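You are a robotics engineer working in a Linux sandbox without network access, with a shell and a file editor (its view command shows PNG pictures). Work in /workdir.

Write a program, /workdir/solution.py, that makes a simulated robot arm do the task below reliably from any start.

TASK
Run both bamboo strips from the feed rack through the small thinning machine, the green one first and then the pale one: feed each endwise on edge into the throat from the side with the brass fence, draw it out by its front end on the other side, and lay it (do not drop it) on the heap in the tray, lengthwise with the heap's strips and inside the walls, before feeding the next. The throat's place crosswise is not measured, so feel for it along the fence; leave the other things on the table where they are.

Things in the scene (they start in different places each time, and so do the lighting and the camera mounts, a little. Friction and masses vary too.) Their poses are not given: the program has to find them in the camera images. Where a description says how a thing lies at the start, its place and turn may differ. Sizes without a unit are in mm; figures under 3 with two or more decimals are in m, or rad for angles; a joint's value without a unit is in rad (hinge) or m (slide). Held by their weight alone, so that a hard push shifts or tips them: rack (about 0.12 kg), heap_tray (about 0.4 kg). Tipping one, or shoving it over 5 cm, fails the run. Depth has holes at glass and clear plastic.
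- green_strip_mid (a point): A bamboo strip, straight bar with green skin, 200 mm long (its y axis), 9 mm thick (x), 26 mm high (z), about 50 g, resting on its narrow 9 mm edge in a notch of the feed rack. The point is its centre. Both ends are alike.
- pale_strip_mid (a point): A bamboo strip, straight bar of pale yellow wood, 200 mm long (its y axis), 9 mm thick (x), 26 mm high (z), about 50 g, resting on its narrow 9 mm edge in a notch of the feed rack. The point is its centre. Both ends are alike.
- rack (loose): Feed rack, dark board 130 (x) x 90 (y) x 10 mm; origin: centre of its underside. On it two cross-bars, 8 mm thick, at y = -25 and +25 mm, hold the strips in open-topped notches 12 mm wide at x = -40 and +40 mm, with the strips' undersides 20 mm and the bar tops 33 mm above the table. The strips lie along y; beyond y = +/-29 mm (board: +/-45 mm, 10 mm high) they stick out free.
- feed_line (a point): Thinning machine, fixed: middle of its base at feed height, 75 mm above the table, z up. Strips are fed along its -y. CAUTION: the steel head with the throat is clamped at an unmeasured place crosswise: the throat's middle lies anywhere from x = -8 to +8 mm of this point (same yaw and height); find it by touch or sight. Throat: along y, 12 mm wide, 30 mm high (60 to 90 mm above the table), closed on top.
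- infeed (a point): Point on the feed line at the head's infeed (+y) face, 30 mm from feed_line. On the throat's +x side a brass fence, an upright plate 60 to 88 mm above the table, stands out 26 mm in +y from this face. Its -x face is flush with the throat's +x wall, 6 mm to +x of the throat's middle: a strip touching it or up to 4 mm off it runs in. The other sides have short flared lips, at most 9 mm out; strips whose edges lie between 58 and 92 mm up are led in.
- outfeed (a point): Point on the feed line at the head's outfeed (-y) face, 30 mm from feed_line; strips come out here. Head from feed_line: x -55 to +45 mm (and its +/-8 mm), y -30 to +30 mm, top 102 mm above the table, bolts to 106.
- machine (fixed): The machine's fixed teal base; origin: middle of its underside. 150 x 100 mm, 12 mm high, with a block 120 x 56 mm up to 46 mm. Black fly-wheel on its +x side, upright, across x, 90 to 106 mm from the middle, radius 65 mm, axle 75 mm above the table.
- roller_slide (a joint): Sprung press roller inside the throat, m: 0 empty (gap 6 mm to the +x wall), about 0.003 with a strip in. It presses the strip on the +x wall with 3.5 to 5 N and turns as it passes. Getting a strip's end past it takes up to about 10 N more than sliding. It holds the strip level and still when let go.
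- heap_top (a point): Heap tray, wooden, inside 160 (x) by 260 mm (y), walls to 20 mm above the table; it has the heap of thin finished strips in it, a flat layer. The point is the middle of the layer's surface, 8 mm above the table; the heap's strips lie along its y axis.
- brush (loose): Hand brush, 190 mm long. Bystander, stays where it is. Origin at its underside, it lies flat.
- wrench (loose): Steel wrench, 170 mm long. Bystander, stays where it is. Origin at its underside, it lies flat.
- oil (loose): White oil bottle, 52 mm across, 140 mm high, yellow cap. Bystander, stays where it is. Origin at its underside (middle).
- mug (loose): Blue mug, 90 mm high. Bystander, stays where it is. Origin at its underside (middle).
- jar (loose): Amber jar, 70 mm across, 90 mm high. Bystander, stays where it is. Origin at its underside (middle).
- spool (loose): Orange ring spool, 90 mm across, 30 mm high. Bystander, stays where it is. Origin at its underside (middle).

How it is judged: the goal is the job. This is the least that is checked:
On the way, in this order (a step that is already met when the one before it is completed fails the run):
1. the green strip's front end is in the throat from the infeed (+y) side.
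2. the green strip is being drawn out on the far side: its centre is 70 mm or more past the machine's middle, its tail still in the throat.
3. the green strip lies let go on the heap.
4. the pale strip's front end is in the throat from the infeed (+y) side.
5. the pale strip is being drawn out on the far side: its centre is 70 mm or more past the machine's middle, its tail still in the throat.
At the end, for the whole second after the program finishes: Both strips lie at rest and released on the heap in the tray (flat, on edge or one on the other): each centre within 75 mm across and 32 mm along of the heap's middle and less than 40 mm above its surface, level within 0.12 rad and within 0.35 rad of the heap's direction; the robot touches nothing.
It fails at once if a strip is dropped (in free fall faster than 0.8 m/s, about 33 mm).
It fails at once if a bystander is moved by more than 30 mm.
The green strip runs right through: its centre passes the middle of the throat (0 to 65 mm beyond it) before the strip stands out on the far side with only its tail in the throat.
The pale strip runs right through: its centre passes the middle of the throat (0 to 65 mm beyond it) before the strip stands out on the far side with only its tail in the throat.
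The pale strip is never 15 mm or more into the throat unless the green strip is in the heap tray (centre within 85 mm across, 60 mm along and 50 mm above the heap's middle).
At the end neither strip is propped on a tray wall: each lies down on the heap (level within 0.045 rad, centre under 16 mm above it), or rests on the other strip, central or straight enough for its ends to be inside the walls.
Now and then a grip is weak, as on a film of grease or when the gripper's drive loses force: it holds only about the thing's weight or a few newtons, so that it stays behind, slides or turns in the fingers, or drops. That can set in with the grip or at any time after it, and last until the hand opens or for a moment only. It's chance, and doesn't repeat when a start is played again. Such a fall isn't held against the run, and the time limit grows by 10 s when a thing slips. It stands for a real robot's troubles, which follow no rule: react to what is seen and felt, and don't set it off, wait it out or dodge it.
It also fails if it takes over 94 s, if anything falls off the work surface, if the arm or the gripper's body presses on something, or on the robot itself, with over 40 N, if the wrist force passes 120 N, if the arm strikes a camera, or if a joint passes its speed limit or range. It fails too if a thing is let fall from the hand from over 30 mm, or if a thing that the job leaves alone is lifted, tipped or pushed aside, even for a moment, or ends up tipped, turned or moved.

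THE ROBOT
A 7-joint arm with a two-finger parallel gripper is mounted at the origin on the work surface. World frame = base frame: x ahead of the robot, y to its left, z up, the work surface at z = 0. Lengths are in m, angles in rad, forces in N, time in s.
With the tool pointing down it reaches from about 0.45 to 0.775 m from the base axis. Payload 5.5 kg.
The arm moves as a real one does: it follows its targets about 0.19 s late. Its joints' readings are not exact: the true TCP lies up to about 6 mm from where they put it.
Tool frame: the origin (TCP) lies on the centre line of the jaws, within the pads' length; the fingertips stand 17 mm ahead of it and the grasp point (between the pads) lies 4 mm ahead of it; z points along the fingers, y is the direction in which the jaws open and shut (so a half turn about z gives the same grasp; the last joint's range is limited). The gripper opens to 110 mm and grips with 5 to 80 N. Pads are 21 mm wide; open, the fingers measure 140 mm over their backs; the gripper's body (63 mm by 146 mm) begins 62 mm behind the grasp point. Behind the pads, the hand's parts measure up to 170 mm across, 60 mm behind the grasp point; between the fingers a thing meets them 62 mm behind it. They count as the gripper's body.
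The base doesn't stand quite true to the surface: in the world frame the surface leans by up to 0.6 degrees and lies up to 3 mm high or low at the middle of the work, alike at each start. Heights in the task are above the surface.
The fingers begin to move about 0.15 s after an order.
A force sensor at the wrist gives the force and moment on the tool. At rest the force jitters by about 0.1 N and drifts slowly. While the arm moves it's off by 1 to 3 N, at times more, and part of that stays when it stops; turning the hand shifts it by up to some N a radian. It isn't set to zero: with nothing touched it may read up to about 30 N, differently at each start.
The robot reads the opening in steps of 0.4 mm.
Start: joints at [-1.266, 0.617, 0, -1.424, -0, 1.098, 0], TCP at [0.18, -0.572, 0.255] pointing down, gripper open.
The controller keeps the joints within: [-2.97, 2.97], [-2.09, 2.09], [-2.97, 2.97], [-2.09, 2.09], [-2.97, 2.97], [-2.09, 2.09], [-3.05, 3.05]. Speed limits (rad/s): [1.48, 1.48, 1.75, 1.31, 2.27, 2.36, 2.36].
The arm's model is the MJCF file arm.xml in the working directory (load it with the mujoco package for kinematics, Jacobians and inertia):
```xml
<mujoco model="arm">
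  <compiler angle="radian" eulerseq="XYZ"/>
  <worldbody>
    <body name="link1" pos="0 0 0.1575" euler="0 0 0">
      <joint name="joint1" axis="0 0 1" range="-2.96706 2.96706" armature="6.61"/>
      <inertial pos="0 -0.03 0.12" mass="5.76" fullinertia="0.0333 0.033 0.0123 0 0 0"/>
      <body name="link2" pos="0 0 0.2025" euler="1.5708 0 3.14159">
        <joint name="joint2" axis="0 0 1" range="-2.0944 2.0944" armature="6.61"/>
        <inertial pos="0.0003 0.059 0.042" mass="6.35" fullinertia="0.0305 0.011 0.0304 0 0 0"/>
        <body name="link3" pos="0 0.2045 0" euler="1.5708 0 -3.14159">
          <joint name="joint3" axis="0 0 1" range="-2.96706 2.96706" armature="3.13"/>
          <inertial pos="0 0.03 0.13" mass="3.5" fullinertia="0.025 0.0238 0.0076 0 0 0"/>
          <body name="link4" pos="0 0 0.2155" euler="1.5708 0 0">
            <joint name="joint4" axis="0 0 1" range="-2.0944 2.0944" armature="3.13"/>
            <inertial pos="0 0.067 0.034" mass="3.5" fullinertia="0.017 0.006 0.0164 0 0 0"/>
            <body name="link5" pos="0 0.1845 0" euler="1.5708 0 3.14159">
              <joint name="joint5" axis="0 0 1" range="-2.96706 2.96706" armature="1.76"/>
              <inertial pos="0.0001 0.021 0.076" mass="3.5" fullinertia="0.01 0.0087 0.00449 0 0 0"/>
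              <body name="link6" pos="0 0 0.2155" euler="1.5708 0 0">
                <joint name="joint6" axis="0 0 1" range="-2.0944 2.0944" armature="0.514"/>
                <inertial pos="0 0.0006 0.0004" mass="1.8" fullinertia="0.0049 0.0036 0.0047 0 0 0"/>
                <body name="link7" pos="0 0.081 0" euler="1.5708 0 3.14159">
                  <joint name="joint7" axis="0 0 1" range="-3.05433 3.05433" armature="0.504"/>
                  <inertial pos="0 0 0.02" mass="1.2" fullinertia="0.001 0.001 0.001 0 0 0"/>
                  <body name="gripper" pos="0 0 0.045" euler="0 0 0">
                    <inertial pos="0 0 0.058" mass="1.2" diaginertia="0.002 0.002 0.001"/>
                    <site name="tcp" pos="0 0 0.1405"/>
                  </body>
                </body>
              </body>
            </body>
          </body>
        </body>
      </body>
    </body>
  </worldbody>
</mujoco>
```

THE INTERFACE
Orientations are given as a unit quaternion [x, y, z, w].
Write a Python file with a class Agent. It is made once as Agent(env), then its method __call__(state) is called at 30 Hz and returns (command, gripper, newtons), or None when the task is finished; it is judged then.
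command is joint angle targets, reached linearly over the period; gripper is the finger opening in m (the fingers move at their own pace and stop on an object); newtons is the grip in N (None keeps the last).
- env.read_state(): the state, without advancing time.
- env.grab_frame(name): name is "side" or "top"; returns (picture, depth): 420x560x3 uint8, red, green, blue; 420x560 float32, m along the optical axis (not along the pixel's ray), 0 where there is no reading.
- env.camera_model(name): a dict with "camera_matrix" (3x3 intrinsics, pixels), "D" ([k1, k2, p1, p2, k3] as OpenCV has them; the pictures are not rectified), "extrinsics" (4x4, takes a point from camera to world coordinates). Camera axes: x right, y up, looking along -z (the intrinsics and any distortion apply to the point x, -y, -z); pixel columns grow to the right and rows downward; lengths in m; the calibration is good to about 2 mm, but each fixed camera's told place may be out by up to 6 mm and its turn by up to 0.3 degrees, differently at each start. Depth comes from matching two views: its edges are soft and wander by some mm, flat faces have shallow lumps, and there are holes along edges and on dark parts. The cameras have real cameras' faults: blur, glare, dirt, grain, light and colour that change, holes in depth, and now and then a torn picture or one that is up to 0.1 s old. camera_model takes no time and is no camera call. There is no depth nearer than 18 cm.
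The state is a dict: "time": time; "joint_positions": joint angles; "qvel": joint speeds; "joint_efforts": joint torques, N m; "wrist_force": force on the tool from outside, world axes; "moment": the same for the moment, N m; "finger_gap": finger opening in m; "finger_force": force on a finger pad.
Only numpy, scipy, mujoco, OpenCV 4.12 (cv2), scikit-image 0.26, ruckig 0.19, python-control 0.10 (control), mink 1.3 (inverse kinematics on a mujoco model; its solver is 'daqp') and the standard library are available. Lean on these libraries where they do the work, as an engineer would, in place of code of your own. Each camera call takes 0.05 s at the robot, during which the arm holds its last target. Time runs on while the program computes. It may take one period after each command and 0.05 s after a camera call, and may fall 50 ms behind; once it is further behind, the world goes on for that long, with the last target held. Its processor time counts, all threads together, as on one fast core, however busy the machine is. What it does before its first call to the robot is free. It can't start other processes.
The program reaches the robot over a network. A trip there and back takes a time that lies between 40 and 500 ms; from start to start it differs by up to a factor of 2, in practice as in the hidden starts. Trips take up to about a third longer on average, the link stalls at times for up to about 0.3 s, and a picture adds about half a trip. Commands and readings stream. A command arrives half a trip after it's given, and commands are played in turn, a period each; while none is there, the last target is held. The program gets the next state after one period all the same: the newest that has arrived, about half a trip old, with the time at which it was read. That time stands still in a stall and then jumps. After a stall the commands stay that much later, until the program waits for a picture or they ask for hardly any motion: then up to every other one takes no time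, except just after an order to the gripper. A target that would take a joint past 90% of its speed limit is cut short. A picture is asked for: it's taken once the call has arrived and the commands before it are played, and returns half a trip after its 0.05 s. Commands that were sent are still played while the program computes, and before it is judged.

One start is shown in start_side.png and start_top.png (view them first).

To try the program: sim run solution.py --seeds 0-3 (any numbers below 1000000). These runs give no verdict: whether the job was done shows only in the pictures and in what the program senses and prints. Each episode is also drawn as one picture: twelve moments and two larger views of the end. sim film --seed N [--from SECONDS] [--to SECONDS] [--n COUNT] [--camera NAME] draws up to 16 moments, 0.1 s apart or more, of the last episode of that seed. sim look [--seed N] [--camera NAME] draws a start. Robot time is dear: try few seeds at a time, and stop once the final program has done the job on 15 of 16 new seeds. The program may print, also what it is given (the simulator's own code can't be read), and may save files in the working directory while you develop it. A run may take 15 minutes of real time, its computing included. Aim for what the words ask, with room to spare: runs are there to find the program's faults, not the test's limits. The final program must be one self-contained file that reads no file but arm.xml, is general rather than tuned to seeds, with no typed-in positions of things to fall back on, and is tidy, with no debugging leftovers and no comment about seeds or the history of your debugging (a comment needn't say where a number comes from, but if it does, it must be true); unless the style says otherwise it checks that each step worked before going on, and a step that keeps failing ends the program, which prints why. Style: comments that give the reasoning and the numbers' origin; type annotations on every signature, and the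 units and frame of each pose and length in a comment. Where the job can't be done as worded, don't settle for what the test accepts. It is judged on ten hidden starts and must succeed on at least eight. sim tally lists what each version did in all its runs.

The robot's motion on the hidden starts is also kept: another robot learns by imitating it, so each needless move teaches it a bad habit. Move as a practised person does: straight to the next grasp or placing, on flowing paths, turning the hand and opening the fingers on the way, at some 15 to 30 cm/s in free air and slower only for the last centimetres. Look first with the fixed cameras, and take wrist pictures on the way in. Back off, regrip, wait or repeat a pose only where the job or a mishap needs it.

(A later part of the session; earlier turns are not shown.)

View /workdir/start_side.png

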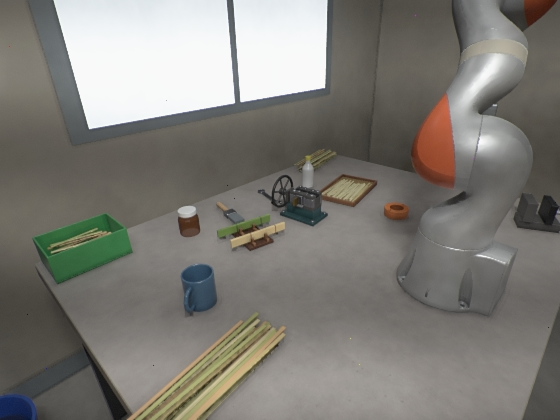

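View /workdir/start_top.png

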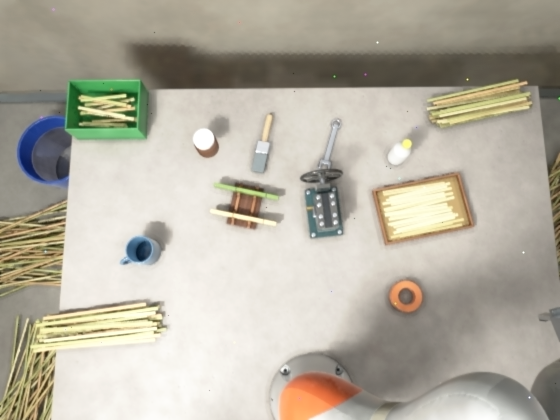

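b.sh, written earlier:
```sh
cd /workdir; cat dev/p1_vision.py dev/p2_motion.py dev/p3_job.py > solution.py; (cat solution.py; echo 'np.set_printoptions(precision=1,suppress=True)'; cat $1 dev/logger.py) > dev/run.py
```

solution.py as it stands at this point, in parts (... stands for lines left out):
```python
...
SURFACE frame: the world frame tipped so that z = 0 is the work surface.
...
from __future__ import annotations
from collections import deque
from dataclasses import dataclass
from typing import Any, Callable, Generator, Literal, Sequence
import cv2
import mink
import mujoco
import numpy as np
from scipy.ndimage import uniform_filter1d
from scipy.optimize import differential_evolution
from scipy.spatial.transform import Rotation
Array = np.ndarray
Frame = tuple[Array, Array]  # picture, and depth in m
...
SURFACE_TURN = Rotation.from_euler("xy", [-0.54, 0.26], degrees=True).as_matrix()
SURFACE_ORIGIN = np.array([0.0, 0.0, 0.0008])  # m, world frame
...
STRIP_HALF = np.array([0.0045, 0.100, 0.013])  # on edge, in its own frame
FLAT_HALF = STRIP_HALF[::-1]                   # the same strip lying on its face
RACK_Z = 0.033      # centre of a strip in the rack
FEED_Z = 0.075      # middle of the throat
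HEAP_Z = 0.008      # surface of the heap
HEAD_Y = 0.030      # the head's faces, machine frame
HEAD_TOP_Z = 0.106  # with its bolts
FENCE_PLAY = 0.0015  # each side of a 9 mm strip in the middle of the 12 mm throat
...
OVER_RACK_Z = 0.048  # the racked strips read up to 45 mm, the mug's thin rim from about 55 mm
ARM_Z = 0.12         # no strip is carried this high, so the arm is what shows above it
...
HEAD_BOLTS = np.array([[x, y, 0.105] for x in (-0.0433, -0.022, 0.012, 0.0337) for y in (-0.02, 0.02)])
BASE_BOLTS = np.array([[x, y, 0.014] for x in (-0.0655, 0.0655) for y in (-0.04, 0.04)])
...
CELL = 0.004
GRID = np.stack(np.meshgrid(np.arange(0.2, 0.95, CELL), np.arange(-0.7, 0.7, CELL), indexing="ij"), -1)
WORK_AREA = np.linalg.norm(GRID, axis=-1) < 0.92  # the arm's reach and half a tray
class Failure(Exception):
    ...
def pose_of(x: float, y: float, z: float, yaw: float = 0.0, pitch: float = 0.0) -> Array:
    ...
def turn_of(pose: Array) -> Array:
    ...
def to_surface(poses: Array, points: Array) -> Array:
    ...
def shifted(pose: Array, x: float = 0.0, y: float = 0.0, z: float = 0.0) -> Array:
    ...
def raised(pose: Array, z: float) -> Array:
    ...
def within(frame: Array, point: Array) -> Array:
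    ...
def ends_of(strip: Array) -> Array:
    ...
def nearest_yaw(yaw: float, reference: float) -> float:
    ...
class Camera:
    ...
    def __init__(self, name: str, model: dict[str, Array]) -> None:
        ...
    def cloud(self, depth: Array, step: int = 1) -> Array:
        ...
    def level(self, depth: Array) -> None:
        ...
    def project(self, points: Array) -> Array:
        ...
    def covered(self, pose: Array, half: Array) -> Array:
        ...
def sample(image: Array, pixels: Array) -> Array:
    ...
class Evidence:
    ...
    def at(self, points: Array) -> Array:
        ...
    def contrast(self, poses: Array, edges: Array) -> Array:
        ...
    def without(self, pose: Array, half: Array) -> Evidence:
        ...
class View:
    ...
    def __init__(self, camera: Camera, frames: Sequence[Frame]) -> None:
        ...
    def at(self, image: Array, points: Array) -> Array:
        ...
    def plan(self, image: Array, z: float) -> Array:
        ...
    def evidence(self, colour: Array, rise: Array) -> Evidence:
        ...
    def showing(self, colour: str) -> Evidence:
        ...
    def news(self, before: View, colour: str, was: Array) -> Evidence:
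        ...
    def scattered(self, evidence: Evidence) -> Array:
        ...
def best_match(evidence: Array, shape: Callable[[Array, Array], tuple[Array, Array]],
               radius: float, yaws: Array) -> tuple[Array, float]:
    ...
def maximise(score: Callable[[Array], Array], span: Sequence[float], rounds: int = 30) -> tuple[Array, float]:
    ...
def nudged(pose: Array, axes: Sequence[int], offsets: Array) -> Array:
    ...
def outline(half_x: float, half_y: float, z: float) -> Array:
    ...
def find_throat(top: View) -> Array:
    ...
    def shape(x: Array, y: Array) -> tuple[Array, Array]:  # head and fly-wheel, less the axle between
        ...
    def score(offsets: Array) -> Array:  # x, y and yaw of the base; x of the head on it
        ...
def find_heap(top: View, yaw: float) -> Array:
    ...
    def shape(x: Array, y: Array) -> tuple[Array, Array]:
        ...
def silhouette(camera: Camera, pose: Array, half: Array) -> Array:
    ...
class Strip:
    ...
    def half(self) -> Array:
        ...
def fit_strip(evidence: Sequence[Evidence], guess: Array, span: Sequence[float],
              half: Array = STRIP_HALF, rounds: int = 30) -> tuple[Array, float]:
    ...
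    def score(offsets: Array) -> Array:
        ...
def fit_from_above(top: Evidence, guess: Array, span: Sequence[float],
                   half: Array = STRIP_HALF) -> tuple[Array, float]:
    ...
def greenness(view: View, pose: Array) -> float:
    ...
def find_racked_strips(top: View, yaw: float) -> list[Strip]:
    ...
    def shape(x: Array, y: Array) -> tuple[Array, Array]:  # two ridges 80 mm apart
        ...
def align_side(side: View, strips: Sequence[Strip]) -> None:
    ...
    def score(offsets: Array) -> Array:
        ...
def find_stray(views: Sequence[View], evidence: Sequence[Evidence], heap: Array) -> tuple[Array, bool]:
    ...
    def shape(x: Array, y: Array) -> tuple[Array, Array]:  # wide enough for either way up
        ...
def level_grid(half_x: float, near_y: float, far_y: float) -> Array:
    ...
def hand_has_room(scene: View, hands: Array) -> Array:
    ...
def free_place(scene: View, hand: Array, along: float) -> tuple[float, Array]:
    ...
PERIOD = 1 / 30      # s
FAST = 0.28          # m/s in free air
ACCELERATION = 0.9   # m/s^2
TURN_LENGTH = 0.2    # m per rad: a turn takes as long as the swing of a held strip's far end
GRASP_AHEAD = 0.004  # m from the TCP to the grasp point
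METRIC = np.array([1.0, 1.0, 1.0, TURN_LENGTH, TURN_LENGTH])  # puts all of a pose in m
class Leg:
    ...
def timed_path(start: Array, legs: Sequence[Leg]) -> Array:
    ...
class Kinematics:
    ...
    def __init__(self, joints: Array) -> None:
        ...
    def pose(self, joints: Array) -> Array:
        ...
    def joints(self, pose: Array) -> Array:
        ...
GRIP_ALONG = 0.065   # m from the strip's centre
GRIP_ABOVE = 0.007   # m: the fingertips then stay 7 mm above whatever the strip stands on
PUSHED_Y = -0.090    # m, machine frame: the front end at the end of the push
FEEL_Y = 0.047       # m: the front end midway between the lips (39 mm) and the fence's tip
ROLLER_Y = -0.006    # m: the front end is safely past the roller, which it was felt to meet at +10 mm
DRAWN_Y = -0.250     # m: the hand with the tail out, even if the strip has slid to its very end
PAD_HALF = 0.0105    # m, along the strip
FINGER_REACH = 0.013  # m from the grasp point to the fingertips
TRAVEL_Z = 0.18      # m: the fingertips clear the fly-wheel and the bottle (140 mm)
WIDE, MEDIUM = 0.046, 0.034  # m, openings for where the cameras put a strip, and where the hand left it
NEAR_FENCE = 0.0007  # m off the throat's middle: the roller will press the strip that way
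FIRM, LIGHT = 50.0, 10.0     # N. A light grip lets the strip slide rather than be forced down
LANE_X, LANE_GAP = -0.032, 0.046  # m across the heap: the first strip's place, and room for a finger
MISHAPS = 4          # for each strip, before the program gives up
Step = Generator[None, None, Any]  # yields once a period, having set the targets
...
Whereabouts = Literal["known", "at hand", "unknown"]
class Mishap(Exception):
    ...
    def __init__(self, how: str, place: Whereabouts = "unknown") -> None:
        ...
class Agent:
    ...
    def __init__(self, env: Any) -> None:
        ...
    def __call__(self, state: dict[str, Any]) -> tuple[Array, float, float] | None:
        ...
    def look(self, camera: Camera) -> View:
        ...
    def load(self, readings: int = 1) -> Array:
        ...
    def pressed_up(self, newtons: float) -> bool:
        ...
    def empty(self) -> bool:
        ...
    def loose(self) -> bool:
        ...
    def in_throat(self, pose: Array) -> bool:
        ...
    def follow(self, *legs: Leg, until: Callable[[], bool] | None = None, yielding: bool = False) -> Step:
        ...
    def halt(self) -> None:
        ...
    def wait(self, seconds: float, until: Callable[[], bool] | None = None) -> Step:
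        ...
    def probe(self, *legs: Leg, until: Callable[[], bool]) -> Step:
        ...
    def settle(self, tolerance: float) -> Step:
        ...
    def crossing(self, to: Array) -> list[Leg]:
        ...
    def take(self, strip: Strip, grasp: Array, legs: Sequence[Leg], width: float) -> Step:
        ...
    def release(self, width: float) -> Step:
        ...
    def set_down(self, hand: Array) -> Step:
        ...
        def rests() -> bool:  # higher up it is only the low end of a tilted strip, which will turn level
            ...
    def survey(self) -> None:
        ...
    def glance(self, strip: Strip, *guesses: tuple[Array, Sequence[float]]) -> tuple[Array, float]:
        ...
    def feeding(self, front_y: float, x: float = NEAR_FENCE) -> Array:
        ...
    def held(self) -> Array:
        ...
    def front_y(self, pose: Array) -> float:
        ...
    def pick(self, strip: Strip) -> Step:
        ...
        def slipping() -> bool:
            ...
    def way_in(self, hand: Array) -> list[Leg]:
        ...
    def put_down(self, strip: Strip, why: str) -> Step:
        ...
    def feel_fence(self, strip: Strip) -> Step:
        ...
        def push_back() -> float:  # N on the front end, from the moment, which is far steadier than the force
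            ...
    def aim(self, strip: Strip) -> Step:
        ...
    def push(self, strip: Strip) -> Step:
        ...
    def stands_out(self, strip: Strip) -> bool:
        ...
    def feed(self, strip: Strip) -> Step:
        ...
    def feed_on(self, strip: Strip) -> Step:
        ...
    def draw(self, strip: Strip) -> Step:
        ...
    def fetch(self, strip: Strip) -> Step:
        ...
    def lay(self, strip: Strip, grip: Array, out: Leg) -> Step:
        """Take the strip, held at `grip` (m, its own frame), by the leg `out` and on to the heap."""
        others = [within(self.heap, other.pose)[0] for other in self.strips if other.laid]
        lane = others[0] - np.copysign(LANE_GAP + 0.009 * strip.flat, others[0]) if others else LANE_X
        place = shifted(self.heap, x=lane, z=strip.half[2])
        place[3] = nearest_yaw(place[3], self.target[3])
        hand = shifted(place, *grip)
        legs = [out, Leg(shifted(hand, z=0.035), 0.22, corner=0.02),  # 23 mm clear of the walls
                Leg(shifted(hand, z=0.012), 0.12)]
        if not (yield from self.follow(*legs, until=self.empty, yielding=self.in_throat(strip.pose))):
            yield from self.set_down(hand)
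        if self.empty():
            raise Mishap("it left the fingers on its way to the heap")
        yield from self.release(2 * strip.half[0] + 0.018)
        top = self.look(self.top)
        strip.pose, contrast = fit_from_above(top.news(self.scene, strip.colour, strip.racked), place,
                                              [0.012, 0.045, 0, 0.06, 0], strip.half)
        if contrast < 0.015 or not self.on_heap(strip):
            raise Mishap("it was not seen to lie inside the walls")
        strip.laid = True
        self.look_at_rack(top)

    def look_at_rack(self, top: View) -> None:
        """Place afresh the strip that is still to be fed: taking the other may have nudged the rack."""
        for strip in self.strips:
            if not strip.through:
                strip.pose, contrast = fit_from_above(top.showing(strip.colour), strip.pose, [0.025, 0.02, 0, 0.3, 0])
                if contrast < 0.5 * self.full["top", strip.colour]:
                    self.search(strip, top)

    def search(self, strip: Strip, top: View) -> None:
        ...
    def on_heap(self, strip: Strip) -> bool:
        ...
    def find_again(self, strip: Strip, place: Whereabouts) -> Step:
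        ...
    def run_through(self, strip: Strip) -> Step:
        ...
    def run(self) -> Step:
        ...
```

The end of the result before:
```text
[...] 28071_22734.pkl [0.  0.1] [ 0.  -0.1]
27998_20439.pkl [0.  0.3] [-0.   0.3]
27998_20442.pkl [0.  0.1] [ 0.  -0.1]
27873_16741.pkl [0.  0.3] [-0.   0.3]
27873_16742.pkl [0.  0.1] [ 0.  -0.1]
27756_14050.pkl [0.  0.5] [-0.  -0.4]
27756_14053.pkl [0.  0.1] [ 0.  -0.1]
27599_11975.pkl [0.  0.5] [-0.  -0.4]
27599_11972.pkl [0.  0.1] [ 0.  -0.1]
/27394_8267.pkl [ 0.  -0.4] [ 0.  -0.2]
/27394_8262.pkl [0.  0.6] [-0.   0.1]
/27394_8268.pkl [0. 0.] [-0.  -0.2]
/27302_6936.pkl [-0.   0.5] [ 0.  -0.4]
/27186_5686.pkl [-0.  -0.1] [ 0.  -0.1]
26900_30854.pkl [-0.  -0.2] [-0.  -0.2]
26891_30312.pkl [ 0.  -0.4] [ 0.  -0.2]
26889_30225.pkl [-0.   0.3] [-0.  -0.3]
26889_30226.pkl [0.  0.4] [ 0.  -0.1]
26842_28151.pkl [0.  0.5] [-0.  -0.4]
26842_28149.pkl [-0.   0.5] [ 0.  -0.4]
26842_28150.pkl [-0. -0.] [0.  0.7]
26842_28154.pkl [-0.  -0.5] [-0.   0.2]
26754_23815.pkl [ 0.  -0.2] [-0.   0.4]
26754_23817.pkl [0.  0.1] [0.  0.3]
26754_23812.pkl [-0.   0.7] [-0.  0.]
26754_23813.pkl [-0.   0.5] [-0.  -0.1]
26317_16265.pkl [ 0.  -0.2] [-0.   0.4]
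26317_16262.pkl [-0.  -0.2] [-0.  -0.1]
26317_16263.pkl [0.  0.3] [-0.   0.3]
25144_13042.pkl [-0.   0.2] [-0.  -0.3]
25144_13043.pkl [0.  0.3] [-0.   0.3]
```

```bash
cd /workdir && ls pics/film_*_10[01].png; python - <<'E'
import cv2,numpy as np,glob
R=[]
for s,(a,b) in ((100,((403,927),(970,902))),(101,((455,888),(963,885)))):
  for f in sorted(glob.glob(f"pics/film_*_{s}.png")):
    im=cv2.imread(f);R.append(np.hstack([cv2.resize(im[y-45:y+45,x-65:x+65],None,fx=5,fy=5,interpolation=cv2.INTER_CUBIC) for x,y in (a,b)]))
cv2.imwrite("pics/a.png",np.vstack(R))
E
```

View /workdir/pics/a.png

```text
pics/film_50_100.png
pics/film_50_101.png
pics/film_52_100.png
pics/film_52_101.png
```

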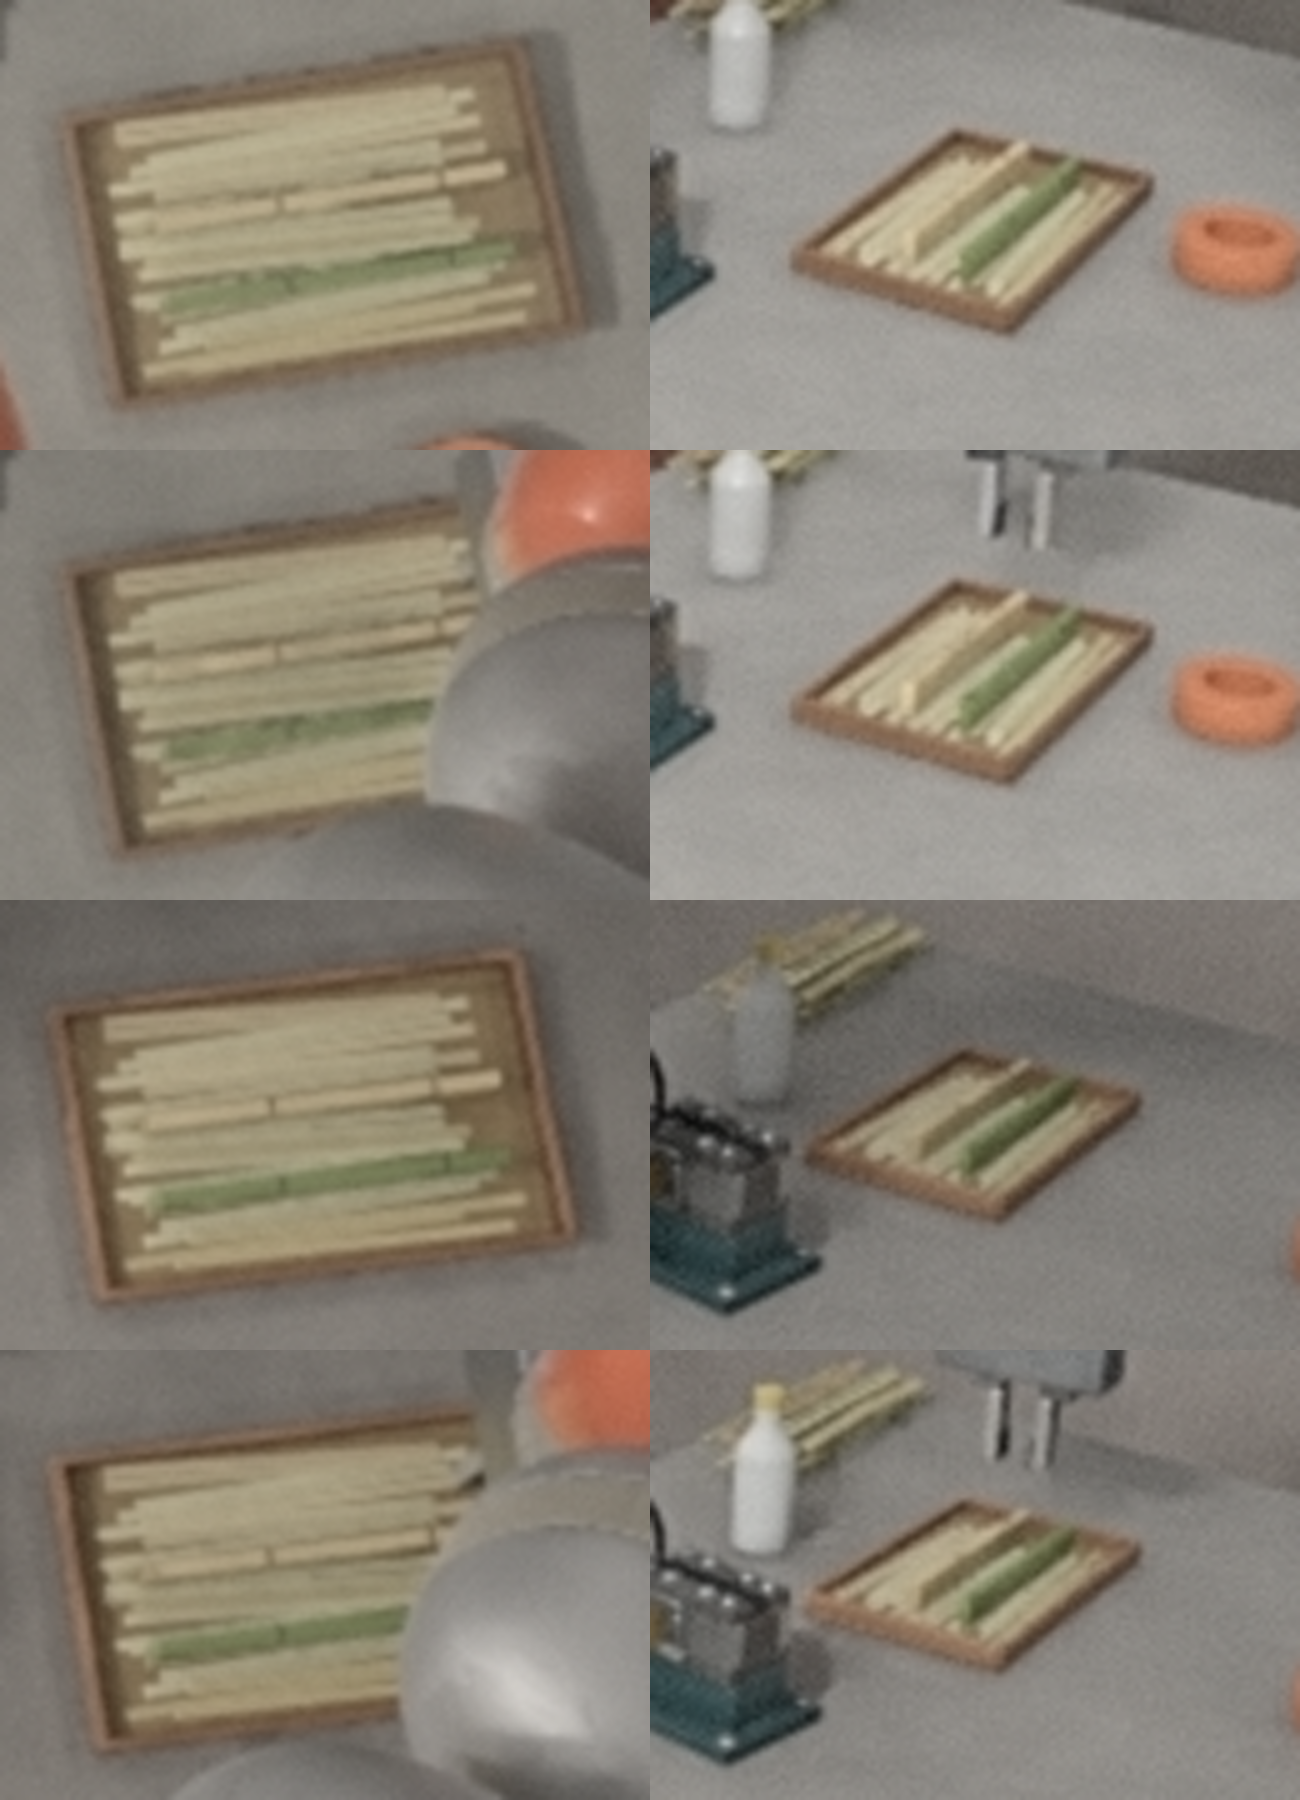

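```bash
cd /workdir && python - <<'E'
p='dev/p3_job.py';s=open(p).read()
old=s[s.index("        top = self.look(self.top)\n        strip.pose, contrast = fit_from_above(top.news"):s.index("    def look_at_rack")]
s=s.replace(old,'''        for _ in range(2):  # a picture may be torn, and a second one is cheaper than a search
            top = self.look(self.top)
            strip.pose, contrast = fit_from_above(top.news(self.scene, strip.colour, strip.racked), place,
                                                  [0.012, 0.045, 0, 0.06, 0], strip.half)
            if contrast > 0.015 and self.on_heap(strip):  # the pale strip on the pale heap gives over 0.03
                strip.laid = True
                self.look_at_rack(top)
                return
        raise Mishap("it was not seen to lie inside the walls")

''')
open(p,'w').write(s)
E
sh dev/b.sh; python -m pyflakes solution.py; awk 'length>120{print FNR}' solution.py; md5sum solution.py; sim run solution.py --seeds 104-107
```

```text
c28e70e6ab93c47fab988fde66beabd2  solution.py
seed 104: ran (35.63 s, 0.66 s of it while the program computed)
  peaks (forces smoothed over 0.04 s; joint_speed as a share of its limit): {'wrist_N': 21.37, 'joint_speed': 0.62}
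  printed:
    Both strips lie on the heap.
seed 105: ran (40.12 s, 0.68 s of it while the program computed)
  peaks (forces smoothed over 0.04 s; joint_speed as a share of its limit): {'wrist_N': 21.55, 'joint_speed': 0.55}
  printed:
    Both strips lie on the heap.
seed 106: ran (36.28 s, 0.67 s of it while the program computed)
  peaks (forces smoothed over 0.04 s; joint_speed as a share of its limit): {'wrist_N': 21.22, 'joint_speed': 0.54}
  printed:
    Both strips lie on the heap.
seed 107: ran (38.29 s, 0.67 s of it while the program computed)
  peaks (forces smoothed over 0.04 s; joint_speed as a share of its limit): {'wrist_N': 20.29, 'joint_speed': 0.46}
  printed:
    Both strips lie on the heap.
seed 104 drawn, picture: /workdir/pics/film_56_104.png
seed 105 drawn, picture: /workdir/pics/film_56_105.png
seed 106 drawn, picture: /workdir/pics/film_56_106.png
seed 107 drawn, picture: /workdir/pics/film_56_107.png
4 run
```

```bash
cd /workdir && sim look --seed 104 --camera top; python -c "
import cv2,glob,os
f=max(glob.glob('pics/*.png'),key=os.path.getmtime);print(f,cv2.imread(f).shape)"
```

```text
picture: /workdir/pics/look_1.png
pics/look_1.png (420, 560, 3)
```

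```bash
cd /workdir && cat > dev/chk.py <<'E'
import cv2,glob,os,sys,subprocess,numpy as np
R=[]
for s in sys.argv[1:]:
    f=subprocess.run(["sim","look","--seed",s,"--camera","top"],capture_output=True,text=True).stdout.split()[-1]
    a=cv2.resize(cv2.imread(f),(600,450));im=cv2.imread(max(glob.glob(f"pics/film_*_{s}.png"),key=os.path.getmtime))
    t,sd=im[675:,:600],im[675:,600:]
    def n(x):return np.uint8(np.clip(x*(130/np.median(x)),0,255))
    a,t,sd=n(a[90:330,90:530]),n(t[90:330,90:530]),n(sd[150:370,140:460])
    row=np.hstack([cv2.resize(x,(round(x.shape[1]*360/x.shape[0]),360),interpolation=cv2.INTER_CUBIC) for x in (a,t,sd)])
    cv2.putText(row,s,(5,25),0,.9,(0,255,255),2);R.append(row)
cv2.imwrite("pics/a.png",np.vstack(R))
E
python dev/chk.py 104 105 106 107
```

View /workdir/pics/a.png

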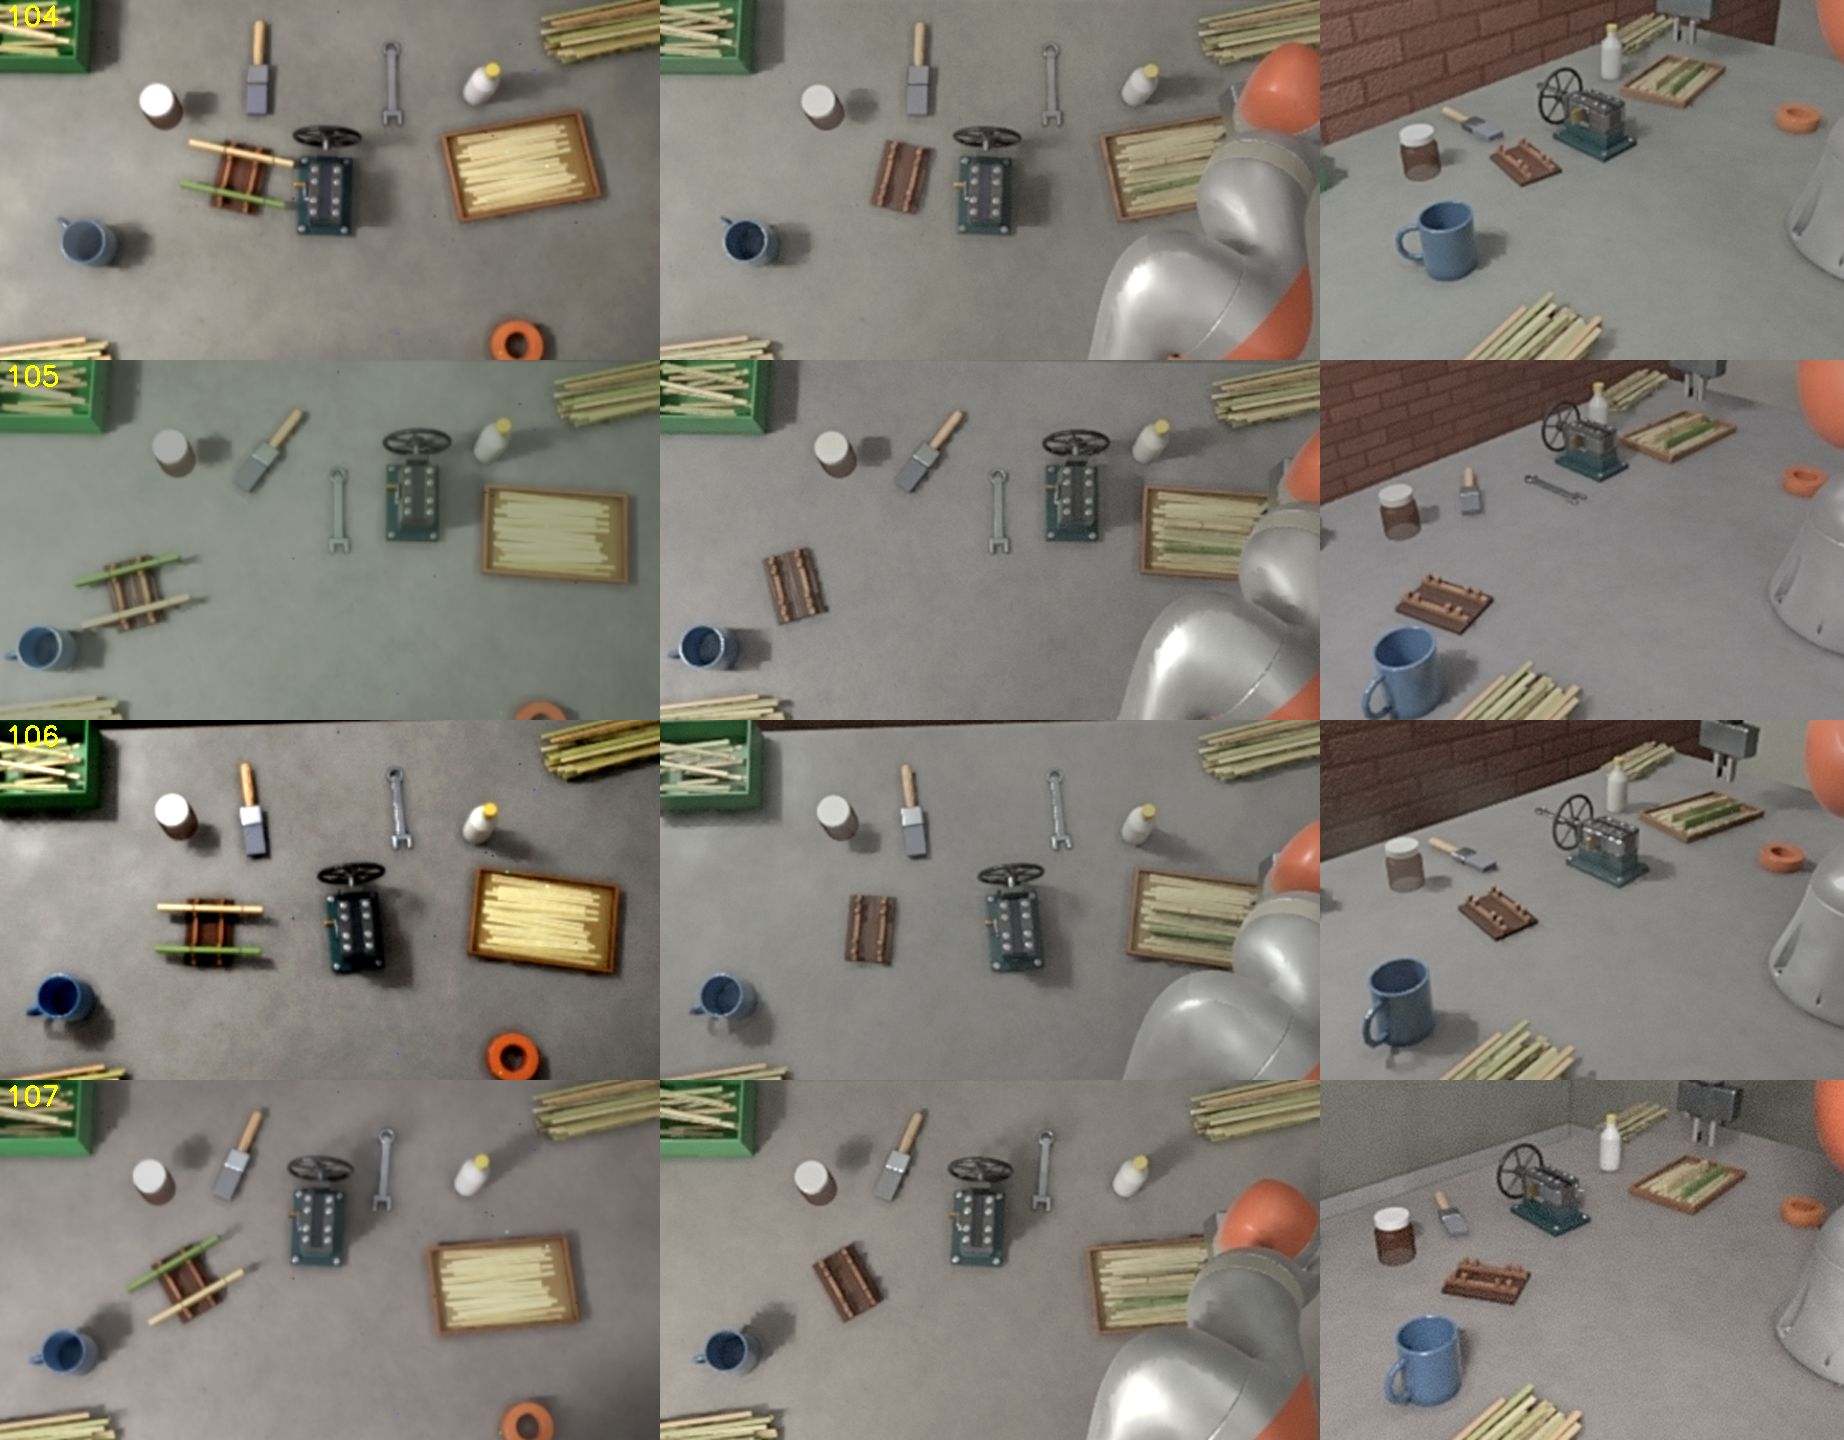

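```bash
cd /workdir && mkdir -p dev/looks && for s in $(seq 2000 2047); do f=$(sim look --seed $s --camera top | awk '{print $NF}'); cp $f dev/looks/$s.png; done; python - <<'E'
import cv2,numpy as np
T=[]
for s in range(2000,2048):
    a=cv2.imread(f"dev/looks/{s}.png")[90:280,200:500];a=np.uint8(np.clip(a*(130/np.median(a)),0,255));cv2.putText(a,str(s),(3,185),0,.5,(0,255,255),1);T.append(a)
cv2.imwrite("pics/a.png",np.vstack([np.hstack(T[i:i+6]) for i in range(0,48,6)]))
E
```

View /workdir/pics/a.png

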